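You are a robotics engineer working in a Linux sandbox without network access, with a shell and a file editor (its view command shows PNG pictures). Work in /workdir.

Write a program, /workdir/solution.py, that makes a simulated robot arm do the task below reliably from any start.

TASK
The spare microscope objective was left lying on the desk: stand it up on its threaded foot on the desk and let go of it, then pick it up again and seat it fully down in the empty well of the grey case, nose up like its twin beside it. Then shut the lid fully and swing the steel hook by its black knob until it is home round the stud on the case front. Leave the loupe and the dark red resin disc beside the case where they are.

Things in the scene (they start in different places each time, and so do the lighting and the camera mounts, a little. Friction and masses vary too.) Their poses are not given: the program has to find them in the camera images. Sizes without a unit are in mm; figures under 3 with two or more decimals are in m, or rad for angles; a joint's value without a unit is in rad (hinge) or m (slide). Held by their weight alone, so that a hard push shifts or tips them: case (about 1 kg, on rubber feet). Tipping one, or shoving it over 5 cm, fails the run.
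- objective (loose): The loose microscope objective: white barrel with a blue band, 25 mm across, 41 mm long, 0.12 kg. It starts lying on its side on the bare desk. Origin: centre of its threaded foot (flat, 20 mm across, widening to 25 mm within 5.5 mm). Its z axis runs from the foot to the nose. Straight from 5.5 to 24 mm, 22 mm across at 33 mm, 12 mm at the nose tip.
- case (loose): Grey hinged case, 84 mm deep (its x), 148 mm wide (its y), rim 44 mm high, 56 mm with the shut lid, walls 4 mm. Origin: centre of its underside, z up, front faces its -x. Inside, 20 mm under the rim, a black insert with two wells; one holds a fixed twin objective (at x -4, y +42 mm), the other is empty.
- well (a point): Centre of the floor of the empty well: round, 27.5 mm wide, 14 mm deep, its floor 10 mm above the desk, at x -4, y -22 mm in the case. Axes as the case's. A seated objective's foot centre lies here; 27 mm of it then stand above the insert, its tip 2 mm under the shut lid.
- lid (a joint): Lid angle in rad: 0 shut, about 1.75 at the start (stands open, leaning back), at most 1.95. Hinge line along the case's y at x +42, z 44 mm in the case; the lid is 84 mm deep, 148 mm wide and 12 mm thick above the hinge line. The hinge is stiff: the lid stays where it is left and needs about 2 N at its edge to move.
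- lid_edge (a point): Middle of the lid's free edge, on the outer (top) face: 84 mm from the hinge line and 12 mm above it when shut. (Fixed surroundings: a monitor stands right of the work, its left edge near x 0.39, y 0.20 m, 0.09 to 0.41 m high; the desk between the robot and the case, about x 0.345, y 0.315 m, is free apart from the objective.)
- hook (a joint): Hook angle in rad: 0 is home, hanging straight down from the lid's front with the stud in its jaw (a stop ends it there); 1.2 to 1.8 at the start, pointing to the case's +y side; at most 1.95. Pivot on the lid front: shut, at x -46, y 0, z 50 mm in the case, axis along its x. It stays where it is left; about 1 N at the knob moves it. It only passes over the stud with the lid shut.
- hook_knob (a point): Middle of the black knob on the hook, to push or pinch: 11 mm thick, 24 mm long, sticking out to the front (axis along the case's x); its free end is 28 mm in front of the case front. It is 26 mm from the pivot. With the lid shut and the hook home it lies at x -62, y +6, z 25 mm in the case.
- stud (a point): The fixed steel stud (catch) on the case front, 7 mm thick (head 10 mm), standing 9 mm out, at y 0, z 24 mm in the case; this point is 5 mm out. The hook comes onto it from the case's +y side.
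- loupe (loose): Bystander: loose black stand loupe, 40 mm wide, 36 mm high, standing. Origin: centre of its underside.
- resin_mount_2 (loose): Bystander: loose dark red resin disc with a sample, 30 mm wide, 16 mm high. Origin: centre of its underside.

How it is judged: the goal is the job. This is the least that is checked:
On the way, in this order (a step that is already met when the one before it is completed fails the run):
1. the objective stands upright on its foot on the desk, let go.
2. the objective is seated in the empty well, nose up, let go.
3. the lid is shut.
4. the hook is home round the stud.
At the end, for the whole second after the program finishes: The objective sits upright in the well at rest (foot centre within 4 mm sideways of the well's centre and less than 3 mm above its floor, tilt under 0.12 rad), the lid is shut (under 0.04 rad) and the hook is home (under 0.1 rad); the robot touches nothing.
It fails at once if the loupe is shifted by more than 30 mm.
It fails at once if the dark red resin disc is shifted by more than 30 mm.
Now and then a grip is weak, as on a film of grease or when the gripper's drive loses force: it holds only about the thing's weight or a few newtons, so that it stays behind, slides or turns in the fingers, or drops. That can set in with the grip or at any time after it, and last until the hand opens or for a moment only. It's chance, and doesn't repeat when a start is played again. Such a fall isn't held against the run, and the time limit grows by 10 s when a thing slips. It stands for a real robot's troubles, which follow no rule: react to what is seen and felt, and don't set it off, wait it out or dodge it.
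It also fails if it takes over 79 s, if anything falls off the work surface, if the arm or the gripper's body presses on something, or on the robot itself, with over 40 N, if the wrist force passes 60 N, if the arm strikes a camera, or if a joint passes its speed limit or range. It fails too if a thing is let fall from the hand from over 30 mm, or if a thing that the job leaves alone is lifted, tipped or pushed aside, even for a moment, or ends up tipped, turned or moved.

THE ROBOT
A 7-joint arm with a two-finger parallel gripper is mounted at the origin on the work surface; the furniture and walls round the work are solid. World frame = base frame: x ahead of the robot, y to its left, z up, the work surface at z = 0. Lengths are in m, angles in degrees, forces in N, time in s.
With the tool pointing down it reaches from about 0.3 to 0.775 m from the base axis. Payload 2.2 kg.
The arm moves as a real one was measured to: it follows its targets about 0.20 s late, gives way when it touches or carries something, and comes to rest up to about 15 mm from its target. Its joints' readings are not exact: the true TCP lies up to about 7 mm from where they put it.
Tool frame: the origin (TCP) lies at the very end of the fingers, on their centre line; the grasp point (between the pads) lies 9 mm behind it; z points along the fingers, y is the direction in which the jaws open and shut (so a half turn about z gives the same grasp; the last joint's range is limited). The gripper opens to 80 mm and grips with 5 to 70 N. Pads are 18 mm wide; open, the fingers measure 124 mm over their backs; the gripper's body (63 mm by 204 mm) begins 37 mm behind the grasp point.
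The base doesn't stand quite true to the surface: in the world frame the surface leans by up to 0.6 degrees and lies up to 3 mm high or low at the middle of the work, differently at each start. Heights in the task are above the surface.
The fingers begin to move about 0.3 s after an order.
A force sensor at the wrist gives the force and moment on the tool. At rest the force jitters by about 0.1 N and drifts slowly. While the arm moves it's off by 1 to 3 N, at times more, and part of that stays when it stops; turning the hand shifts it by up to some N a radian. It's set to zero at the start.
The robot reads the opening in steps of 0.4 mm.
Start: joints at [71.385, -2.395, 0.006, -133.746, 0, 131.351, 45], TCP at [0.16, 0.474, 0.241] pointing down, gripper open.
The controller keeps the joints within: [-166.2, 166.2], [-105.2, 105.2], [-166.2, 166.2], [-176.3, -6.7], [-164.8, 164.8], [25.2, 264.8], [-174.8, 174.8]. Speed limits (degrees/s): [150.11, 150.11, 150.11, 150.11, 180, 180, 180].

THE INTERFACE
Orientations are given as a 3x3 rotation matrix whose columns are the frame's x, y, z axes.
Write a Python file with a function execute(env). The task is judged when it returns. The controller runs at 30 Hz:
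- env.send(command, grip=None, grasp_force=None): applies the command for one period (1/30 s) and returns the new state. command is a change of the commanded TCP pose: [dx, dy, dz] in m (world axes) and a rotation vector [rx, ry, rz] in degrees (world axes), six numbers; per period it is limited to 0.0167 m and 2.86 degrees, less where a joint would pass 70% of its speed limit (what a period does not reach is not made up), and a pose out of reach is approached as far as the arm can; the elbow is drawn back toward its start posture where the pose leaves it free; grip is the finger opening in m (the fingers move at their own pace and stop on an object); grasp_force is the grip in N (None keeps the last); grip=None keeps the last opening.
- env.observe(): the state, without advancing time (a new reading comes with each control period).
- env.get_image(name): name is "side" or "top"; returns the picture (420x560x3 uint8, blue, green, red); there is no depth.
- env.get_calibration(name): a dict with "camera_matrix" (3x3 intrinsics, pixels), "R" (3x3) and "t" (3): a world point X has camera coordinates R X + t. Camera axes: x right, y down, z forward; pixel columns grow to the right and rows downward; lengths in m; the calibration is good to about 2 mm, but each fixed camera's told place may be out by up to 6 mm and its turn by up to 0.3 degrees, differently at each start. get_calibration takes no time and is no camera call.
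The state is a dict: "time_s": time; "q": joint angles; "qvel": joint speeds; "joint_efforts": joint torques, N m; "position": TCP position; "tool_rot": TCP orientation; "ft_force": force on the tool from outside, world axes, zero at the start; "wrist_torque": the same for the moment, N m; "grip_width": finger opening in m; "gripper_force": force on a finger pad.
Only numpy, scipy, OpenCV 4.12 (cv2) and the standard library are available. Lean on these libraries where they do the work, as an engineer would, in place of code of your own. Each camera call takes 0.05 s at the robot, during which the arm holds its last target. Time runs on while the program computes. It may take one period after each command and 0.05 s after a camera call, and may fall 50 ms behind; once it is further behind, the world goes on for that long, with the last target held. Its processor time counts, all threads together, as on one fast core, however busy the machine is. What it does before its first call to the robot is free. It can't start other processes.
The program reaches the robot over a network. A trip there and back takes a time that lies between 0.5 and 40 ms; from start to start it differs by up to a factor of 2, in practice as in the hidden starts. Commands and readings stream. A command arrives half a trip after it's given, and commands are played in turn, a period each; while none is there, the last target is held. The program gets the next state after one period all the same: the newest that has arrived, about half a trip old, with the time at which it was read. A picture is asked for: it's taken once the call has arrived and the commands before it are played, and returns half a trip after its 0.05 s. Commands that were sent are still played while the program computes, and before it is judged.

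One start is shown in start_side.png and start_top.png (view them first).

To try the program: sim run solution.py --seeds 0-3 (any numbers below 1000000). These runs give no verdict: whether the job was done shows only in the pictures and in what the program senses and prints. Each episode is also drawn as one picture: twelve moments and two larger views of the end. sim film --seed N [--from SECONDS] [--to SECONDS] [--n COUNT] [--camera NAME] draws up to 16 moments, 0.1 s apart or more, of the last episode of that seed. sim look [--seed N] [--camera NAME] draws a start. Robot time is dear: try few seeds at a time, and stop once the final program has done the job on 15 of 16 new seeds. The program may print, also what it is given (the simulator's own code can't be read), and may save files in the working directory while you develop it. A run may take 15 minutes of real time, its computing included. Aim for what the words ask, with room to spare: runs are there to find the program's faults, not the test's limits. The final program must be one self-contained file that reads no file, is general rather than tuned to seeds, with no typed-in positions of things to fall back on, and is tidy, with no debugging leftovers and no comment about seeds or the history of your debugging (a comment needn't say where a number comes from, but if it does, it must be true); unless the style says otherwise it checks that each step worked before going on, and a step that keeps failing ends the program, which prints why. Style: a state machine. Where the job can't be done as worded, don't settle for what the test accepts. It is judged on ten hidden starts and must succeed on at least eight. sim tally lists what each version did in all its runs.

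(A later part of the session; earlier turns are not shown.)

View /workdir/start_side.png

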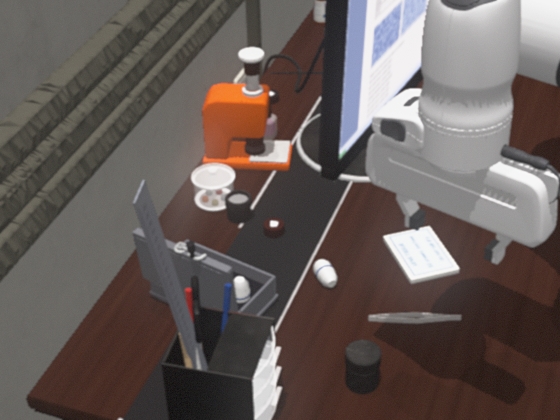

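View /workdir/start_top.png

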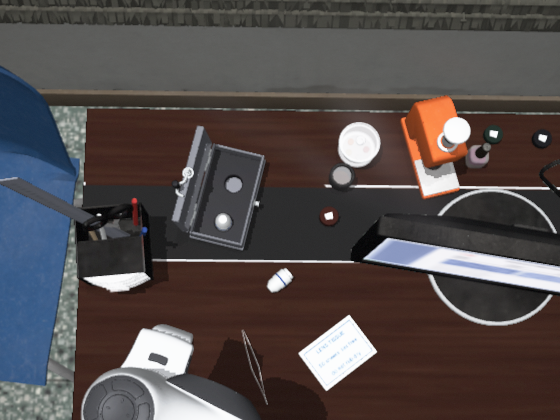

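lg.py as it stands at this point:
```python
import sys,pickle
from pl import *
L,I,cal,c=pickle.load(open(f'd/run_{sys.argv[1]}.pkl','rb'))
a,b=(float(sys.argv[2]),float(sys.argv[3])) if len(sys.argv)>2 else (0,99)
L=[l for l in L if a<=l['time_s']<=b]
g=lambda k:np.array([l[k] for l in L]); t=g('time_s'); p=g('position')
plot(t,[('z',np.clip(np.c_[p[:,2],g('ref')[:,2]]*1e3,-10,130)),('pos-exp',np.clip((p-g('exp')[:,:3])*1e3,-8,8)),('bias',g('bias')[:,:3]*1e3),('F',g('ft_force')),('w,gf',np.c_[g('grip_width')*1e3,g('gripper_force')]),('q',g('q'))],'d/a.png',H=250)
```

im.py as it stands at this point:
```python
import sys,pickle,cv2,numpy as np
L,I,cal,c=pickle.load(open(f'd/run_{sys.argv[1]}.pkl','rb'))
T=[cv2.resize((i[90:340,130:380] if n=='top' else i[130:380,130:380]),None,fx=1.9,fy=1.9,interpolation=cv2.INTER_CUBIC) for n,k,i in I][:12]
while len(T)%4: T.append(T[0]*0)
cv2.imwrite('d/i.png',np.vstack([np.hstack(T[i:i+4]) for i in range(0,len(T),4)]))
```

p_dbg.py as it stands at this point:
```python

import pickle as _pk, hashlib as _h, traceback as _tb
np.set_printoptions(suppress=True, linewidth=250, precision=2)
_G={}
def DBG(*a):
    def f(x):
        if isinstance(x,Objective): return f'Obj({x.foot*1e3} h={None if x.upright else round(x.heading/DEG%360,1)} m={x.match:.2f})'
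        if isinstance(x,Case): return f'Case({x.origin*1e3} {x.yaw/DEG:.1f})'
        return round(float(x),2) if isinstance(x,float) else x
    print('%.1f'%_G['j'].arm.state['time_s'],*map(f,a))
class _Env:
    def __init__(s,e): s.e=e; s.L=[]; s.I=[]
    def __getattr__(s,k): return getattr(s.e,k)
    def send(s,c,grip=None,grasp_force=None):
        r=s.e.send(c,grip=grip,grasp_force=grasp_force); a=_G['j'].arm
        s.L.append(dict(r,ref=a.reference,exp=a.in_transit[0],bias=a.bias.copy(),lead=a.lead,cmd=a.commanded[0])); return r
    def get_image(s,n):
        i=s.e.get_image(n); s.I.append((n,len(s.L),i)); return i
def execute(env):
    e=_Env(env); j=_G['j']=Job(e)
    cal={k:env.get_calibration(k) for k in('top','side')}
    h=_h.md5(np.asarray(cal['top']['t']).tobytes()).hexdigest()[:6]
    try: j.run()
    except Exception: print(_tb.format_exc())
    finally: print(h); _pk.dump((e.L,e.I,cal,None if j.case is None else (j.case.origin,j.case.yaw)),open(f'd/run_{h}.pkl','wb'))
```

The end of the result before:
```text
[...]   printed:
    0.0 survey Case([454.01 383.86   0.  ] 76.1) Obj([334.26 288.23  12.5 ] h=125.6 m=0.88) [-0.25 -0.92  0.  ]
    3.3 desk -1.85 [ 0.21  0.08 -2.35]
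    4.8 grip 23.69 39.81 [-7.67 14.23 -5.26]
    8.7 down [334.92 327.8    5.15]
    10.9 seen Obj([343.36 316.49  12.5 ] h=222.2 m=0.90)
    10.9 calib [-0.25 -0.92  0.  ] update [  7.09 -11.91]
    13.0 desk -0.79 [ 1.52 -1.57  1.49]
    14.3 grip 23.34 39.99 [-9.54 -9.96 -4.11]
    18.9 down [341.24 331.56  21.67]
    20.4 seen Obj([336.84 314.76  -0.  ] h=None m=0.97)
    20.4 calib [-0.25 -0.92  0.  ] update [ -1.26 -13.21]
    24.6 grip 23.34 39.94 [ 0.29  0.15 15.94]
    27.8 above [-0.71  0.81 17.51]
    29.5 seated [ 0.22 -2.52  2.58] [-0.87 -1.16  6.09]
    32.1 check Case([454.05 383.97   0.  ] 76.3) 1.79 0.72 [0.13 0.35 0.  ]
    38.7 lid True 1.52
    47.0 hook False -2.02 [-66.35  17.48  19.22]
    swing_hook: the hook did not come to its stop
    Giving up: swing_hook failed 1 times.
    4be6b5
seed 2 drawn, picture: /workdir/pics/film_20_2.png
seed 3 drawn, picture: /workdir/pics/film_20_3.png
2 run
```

```bash
cd /workdir; python3 lg.py d6cc44 24 35; cp d/a.png d/b.png; python3 lg.py 4be6b5 28 50; python3 im.py 4be6b5; sim film --seed 3 --from 33 --to 47.5 --n 16 --camera side; cp pics/$(ls -t pics | head -1) d/f.png
```

View /workdir/d/b.png

View /workdir/d/a.png

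View /workdir/d/i.png

View /workdir/d/f.png

```text
picture: /workdir/pics/part_3_3.png
```

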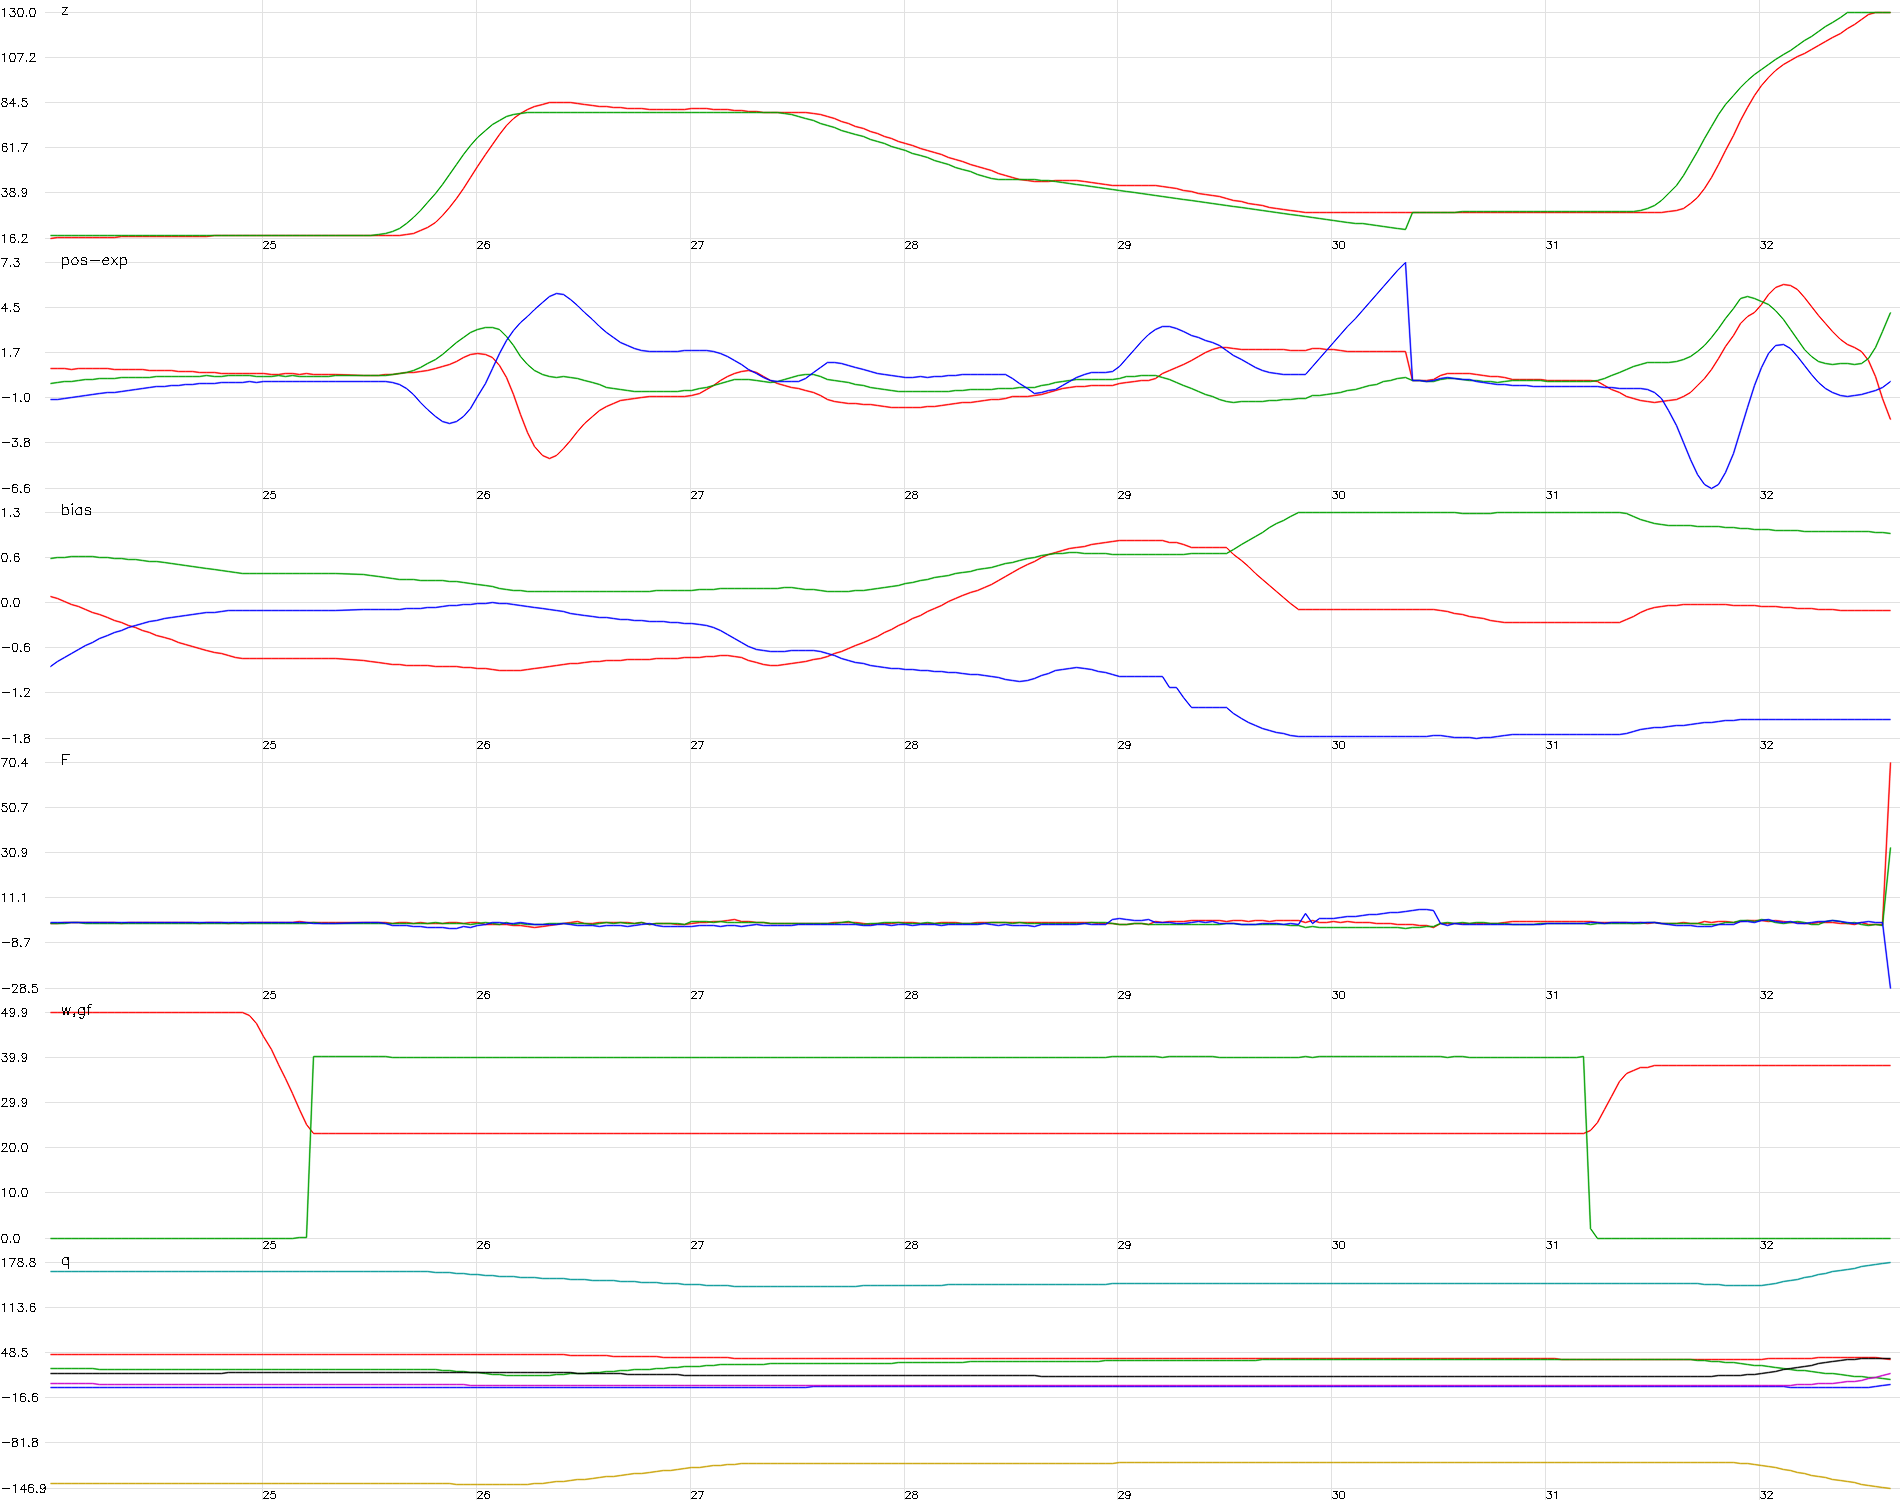

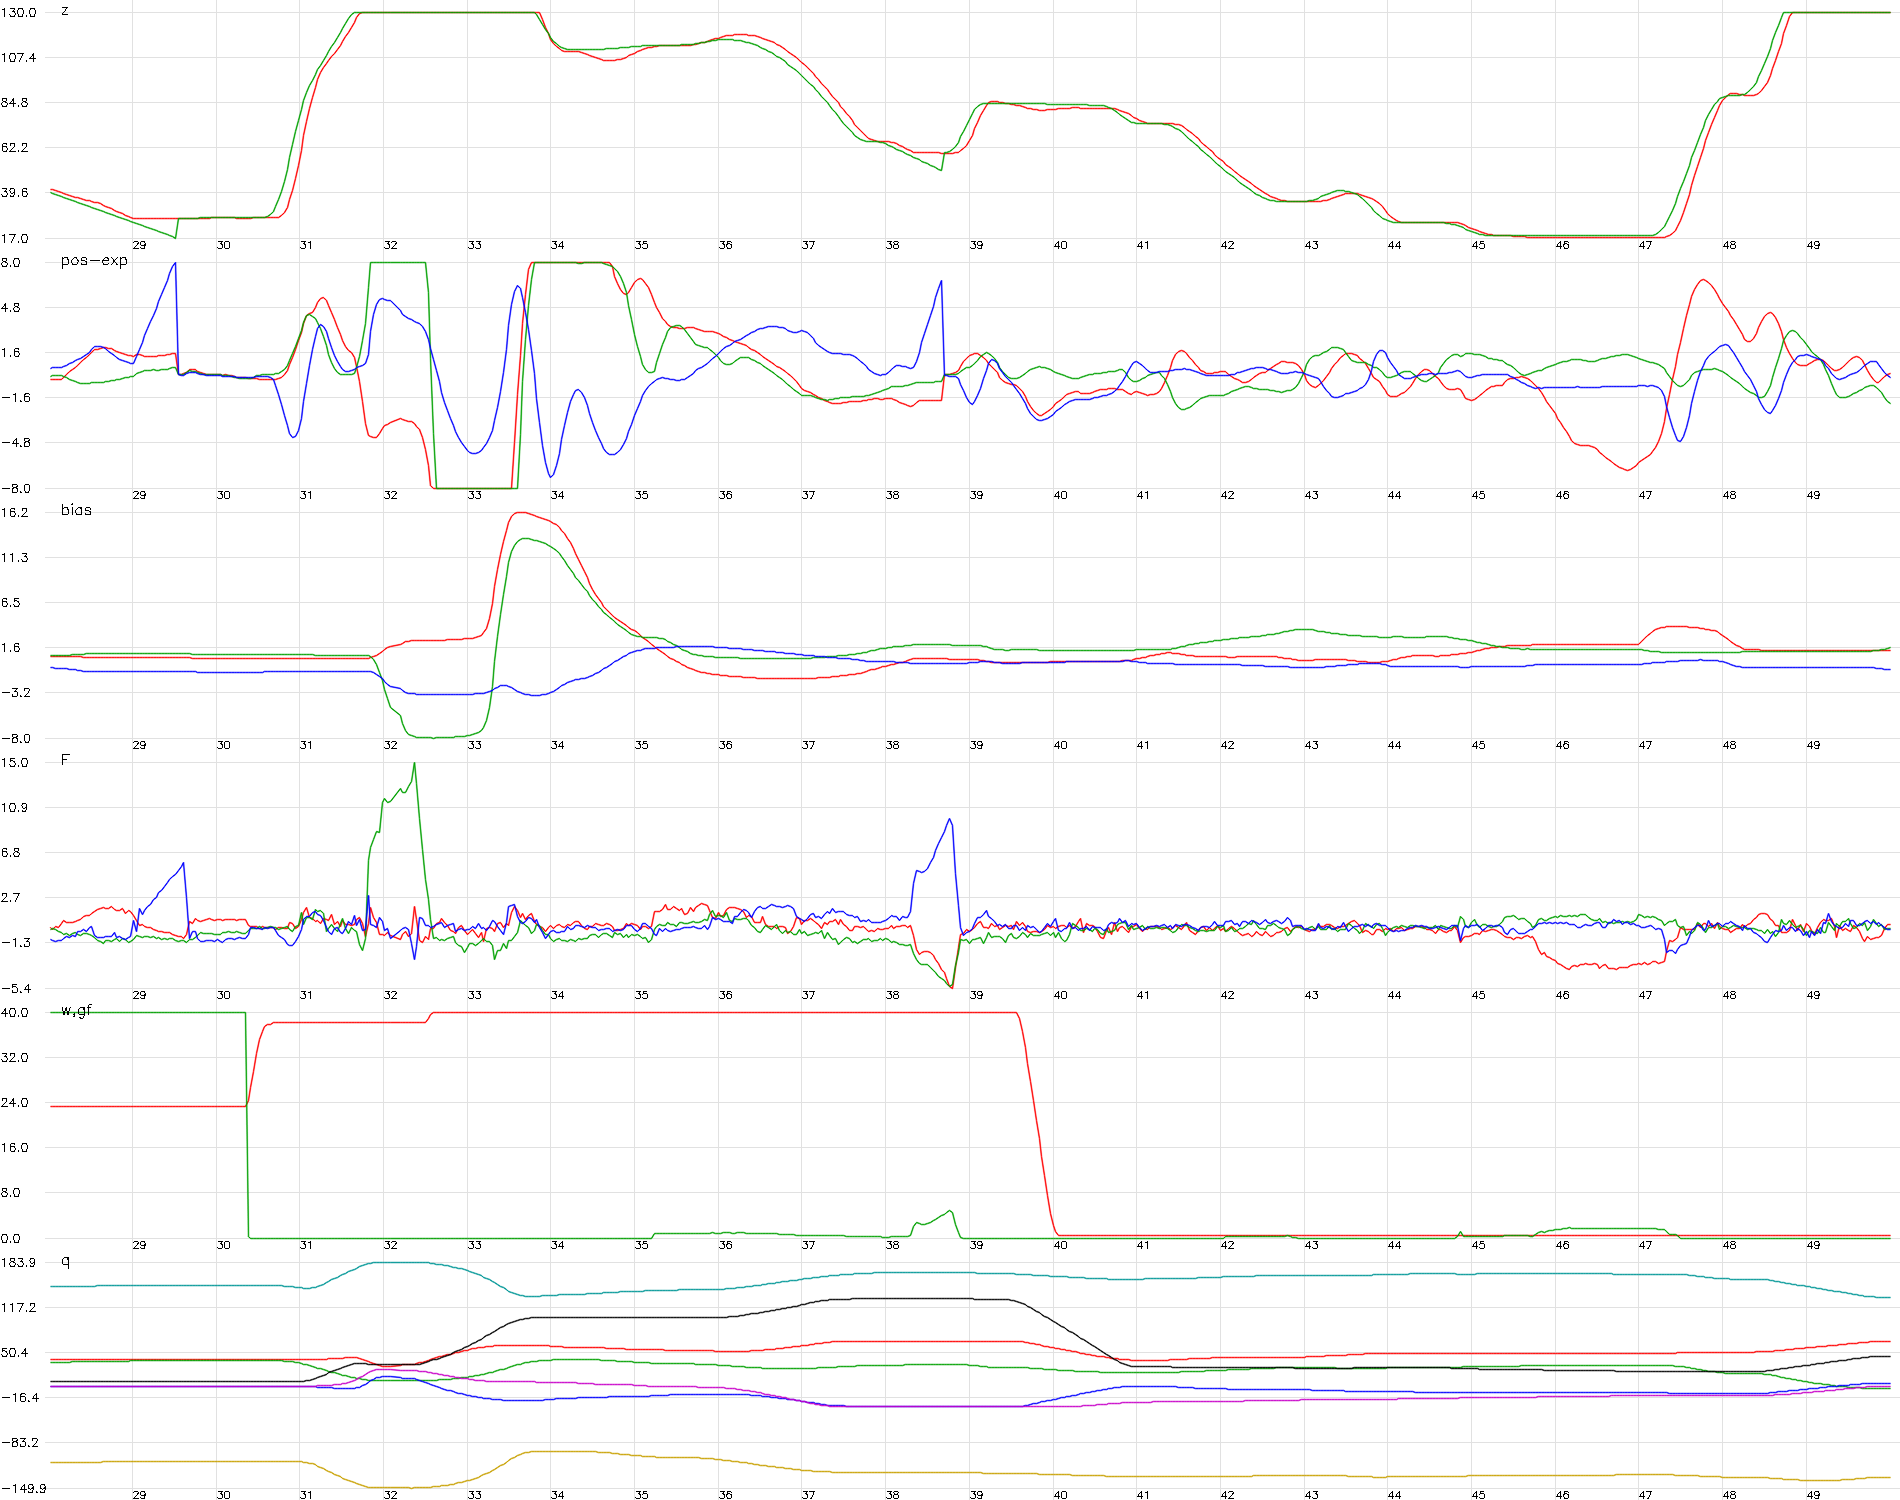

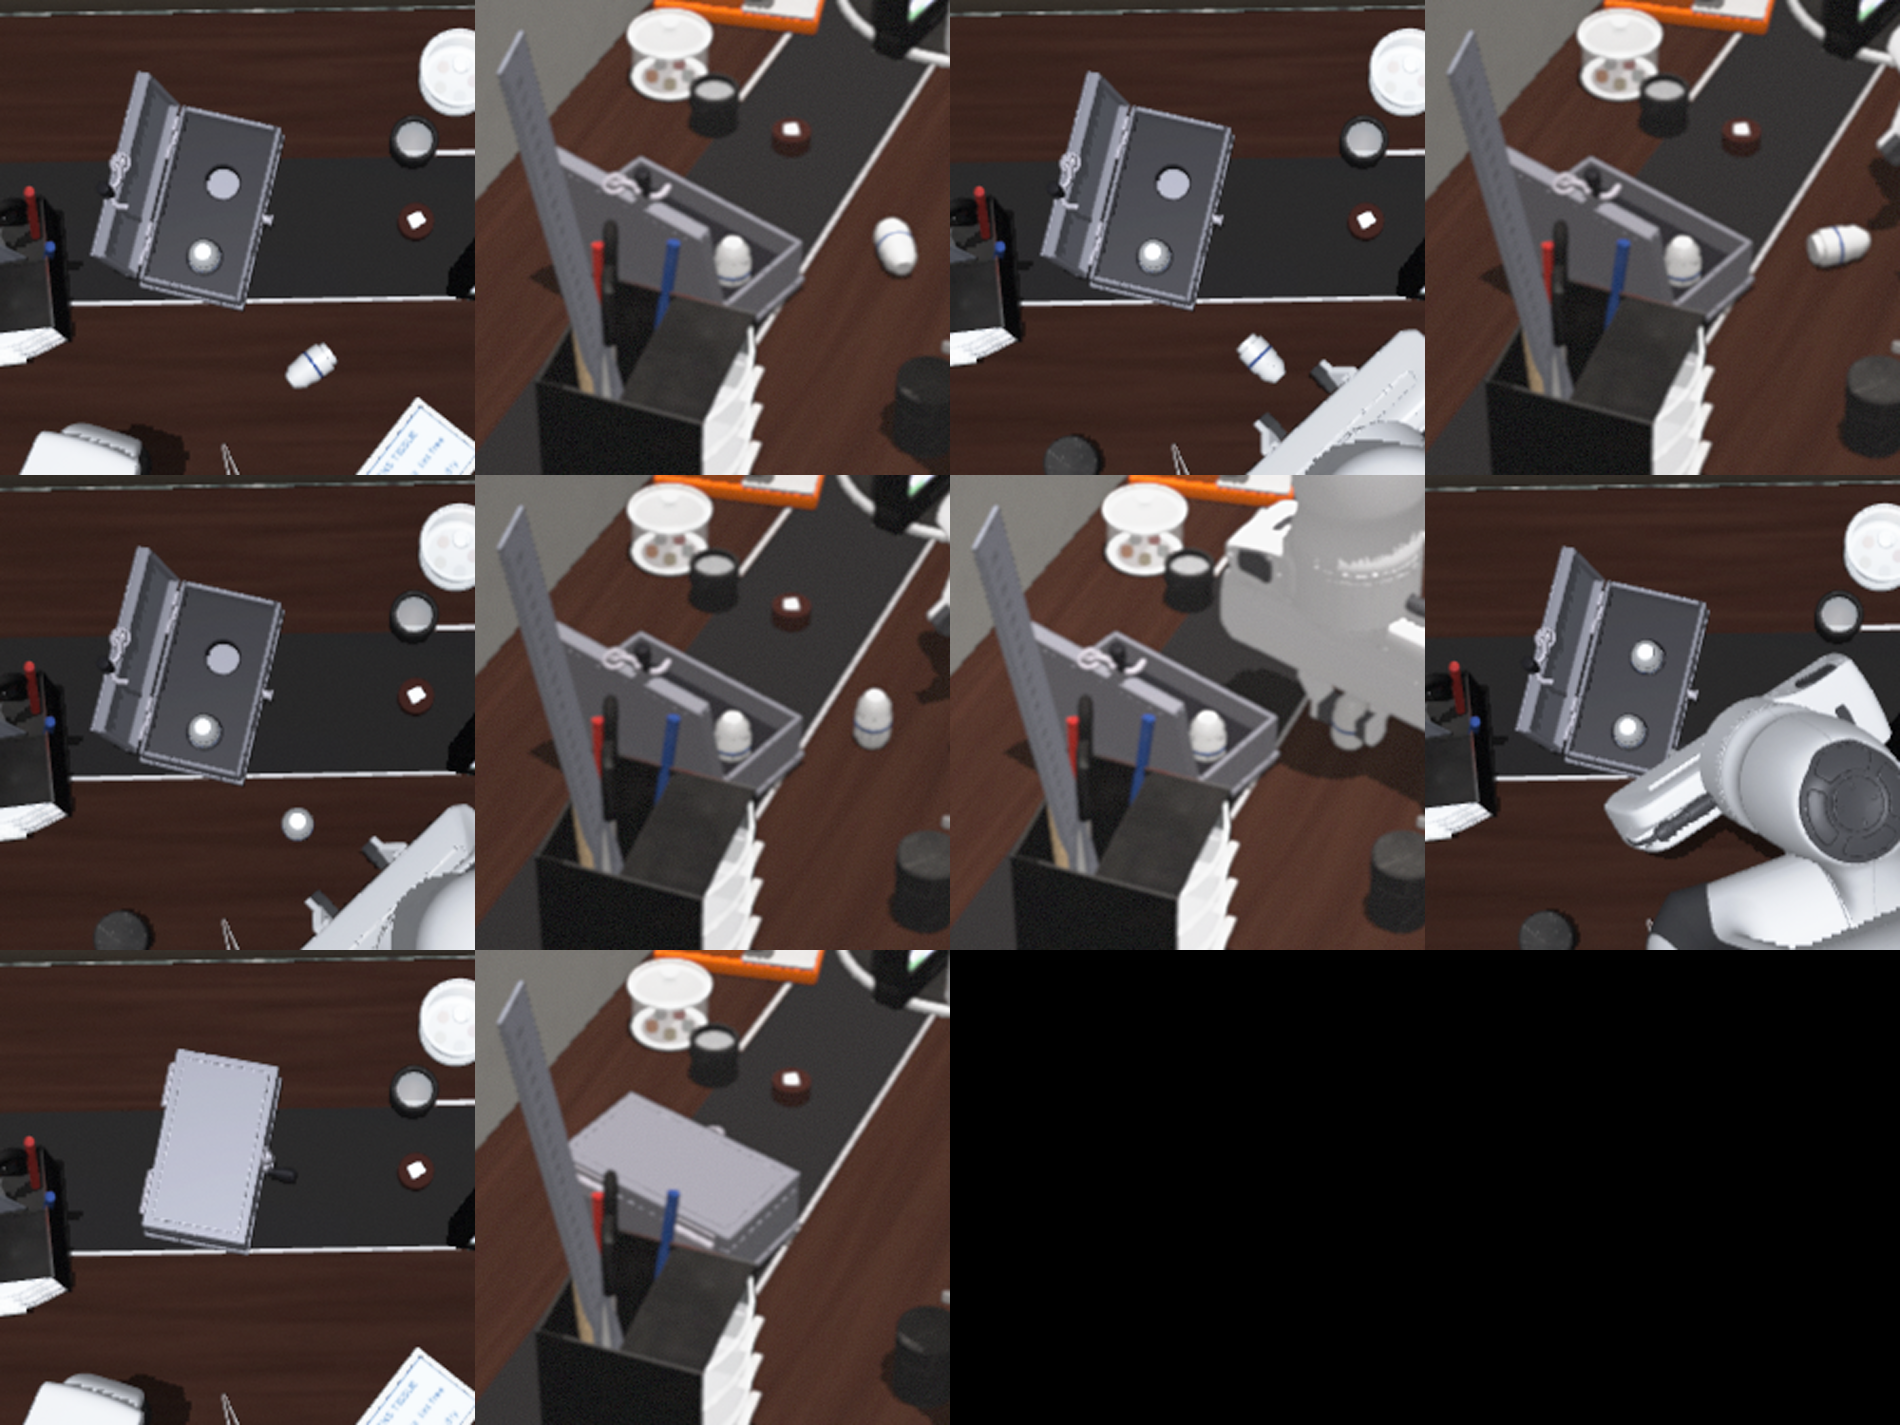

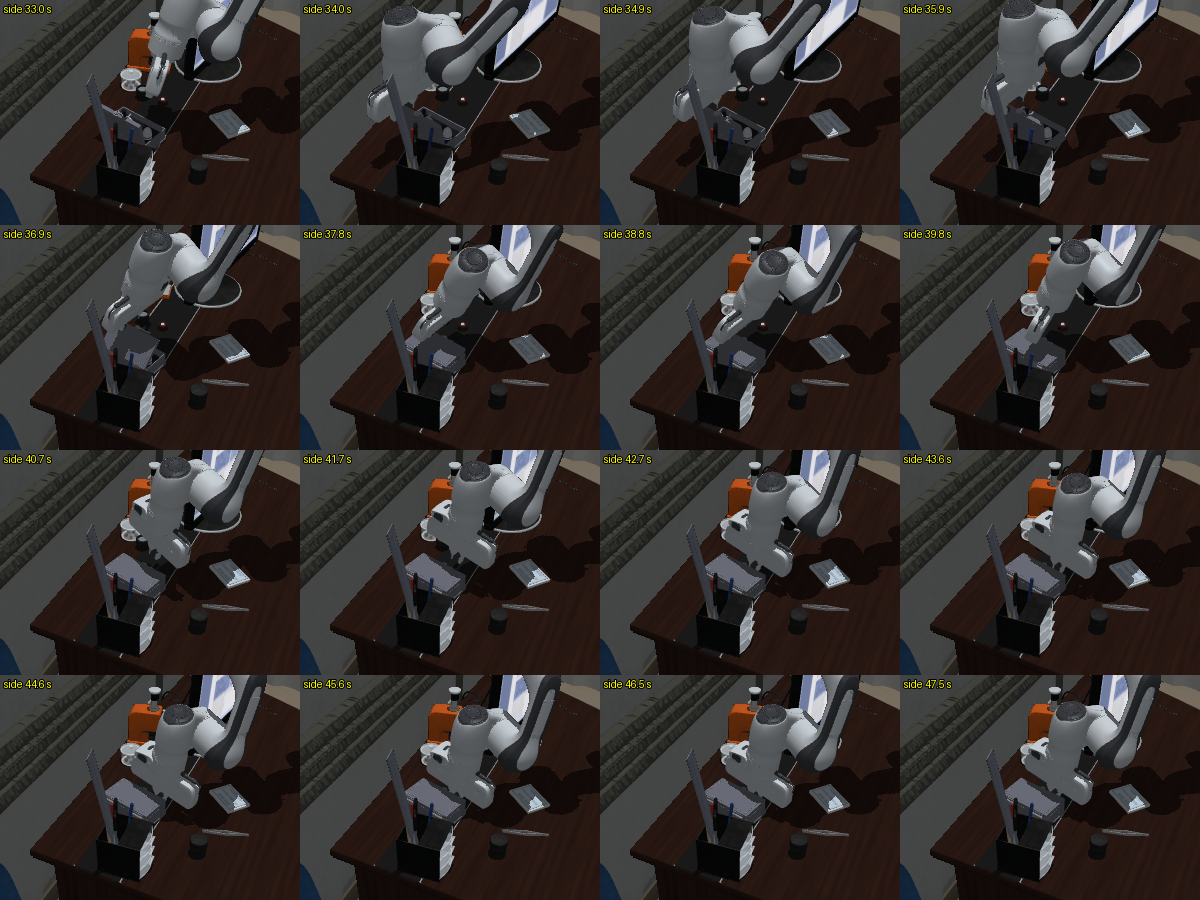

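```bash
cd /workdir; cat > a7.py <<'E'
exec(open('p_head.py').read()+open('p_vis.py').read())
import pickle,sys
np.set_printoptions(suppress=True,linewidth=200,precision=2)
T=[]
for h in sys.argv[1:]:
    L,I,cal,(o,y)=pickle.load(open(f'd/run_{h}.pkl','rb')); case=Case(o,y)
    top=Picture(I[4][2],cal['top']); ob=max((explain_blob(top,b,0) for b in top.blobs() if np.linalg.norm(top.on_plane(b.mean(0),0)-[.335,.327,0])<.04),key=lambda o:o.match)
    s0,s1=(Picture(I[k][2],cal['side']) for k in (5,6))
    a=fit_objective(s0,ob,(10,6,3,1.6)); b=fit_objective(s1,a,(4,2,1.6))
    print(h,a.match,b.match,(b.foot-a.foot)@case.axes*1e3,'top-side',(ob.foot-a.foot)*1e3, 'q',L[I[6][1]]['q'])
    c=s0.project(a.point(.02)).astype(int)-32
    for k,s,oo in ((5,s0,a),(6,s1,a),(6,s1,b)):
        im=cv2.resize(I[k][2][c[1]:c[1]+64,c[0]:c[0]+64],None,fx=8,fy=8,interpolation=cv2.INTER_CUBIC)
        for p in outline(s.project(oo.surface()))[0]: cv2.circle(im,tuple(((p-c+.5)*8-.5).round().astype(int)),2,(0,0,255),-1)
        T.append(im)
cv2.imwrite('d/z.png',np.vstack([np.hstack(T[i:i+3]) for i in range(0,len(T),3)]))
E
python3 a7.py d6cc44 4be6b5
```

View /workdir/d/z.png

```text
d6cc44 0.8940022656152968 0.5253849655172527 [0.33 3.   0.  ] top-side [ -0.64 -11.81   0.  ] q [  45.97   24.43   -1.44 -140.77    2.23  165.19   19.19]
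4be6b5 0.8026500648107865 0.505957454081516 [1.06 2.14 0.  ] top-side [-0.4  -2.46  0.  ] q [  44.98   25.01   -0.62 -140.53    0.98  165.56   12.21]
```

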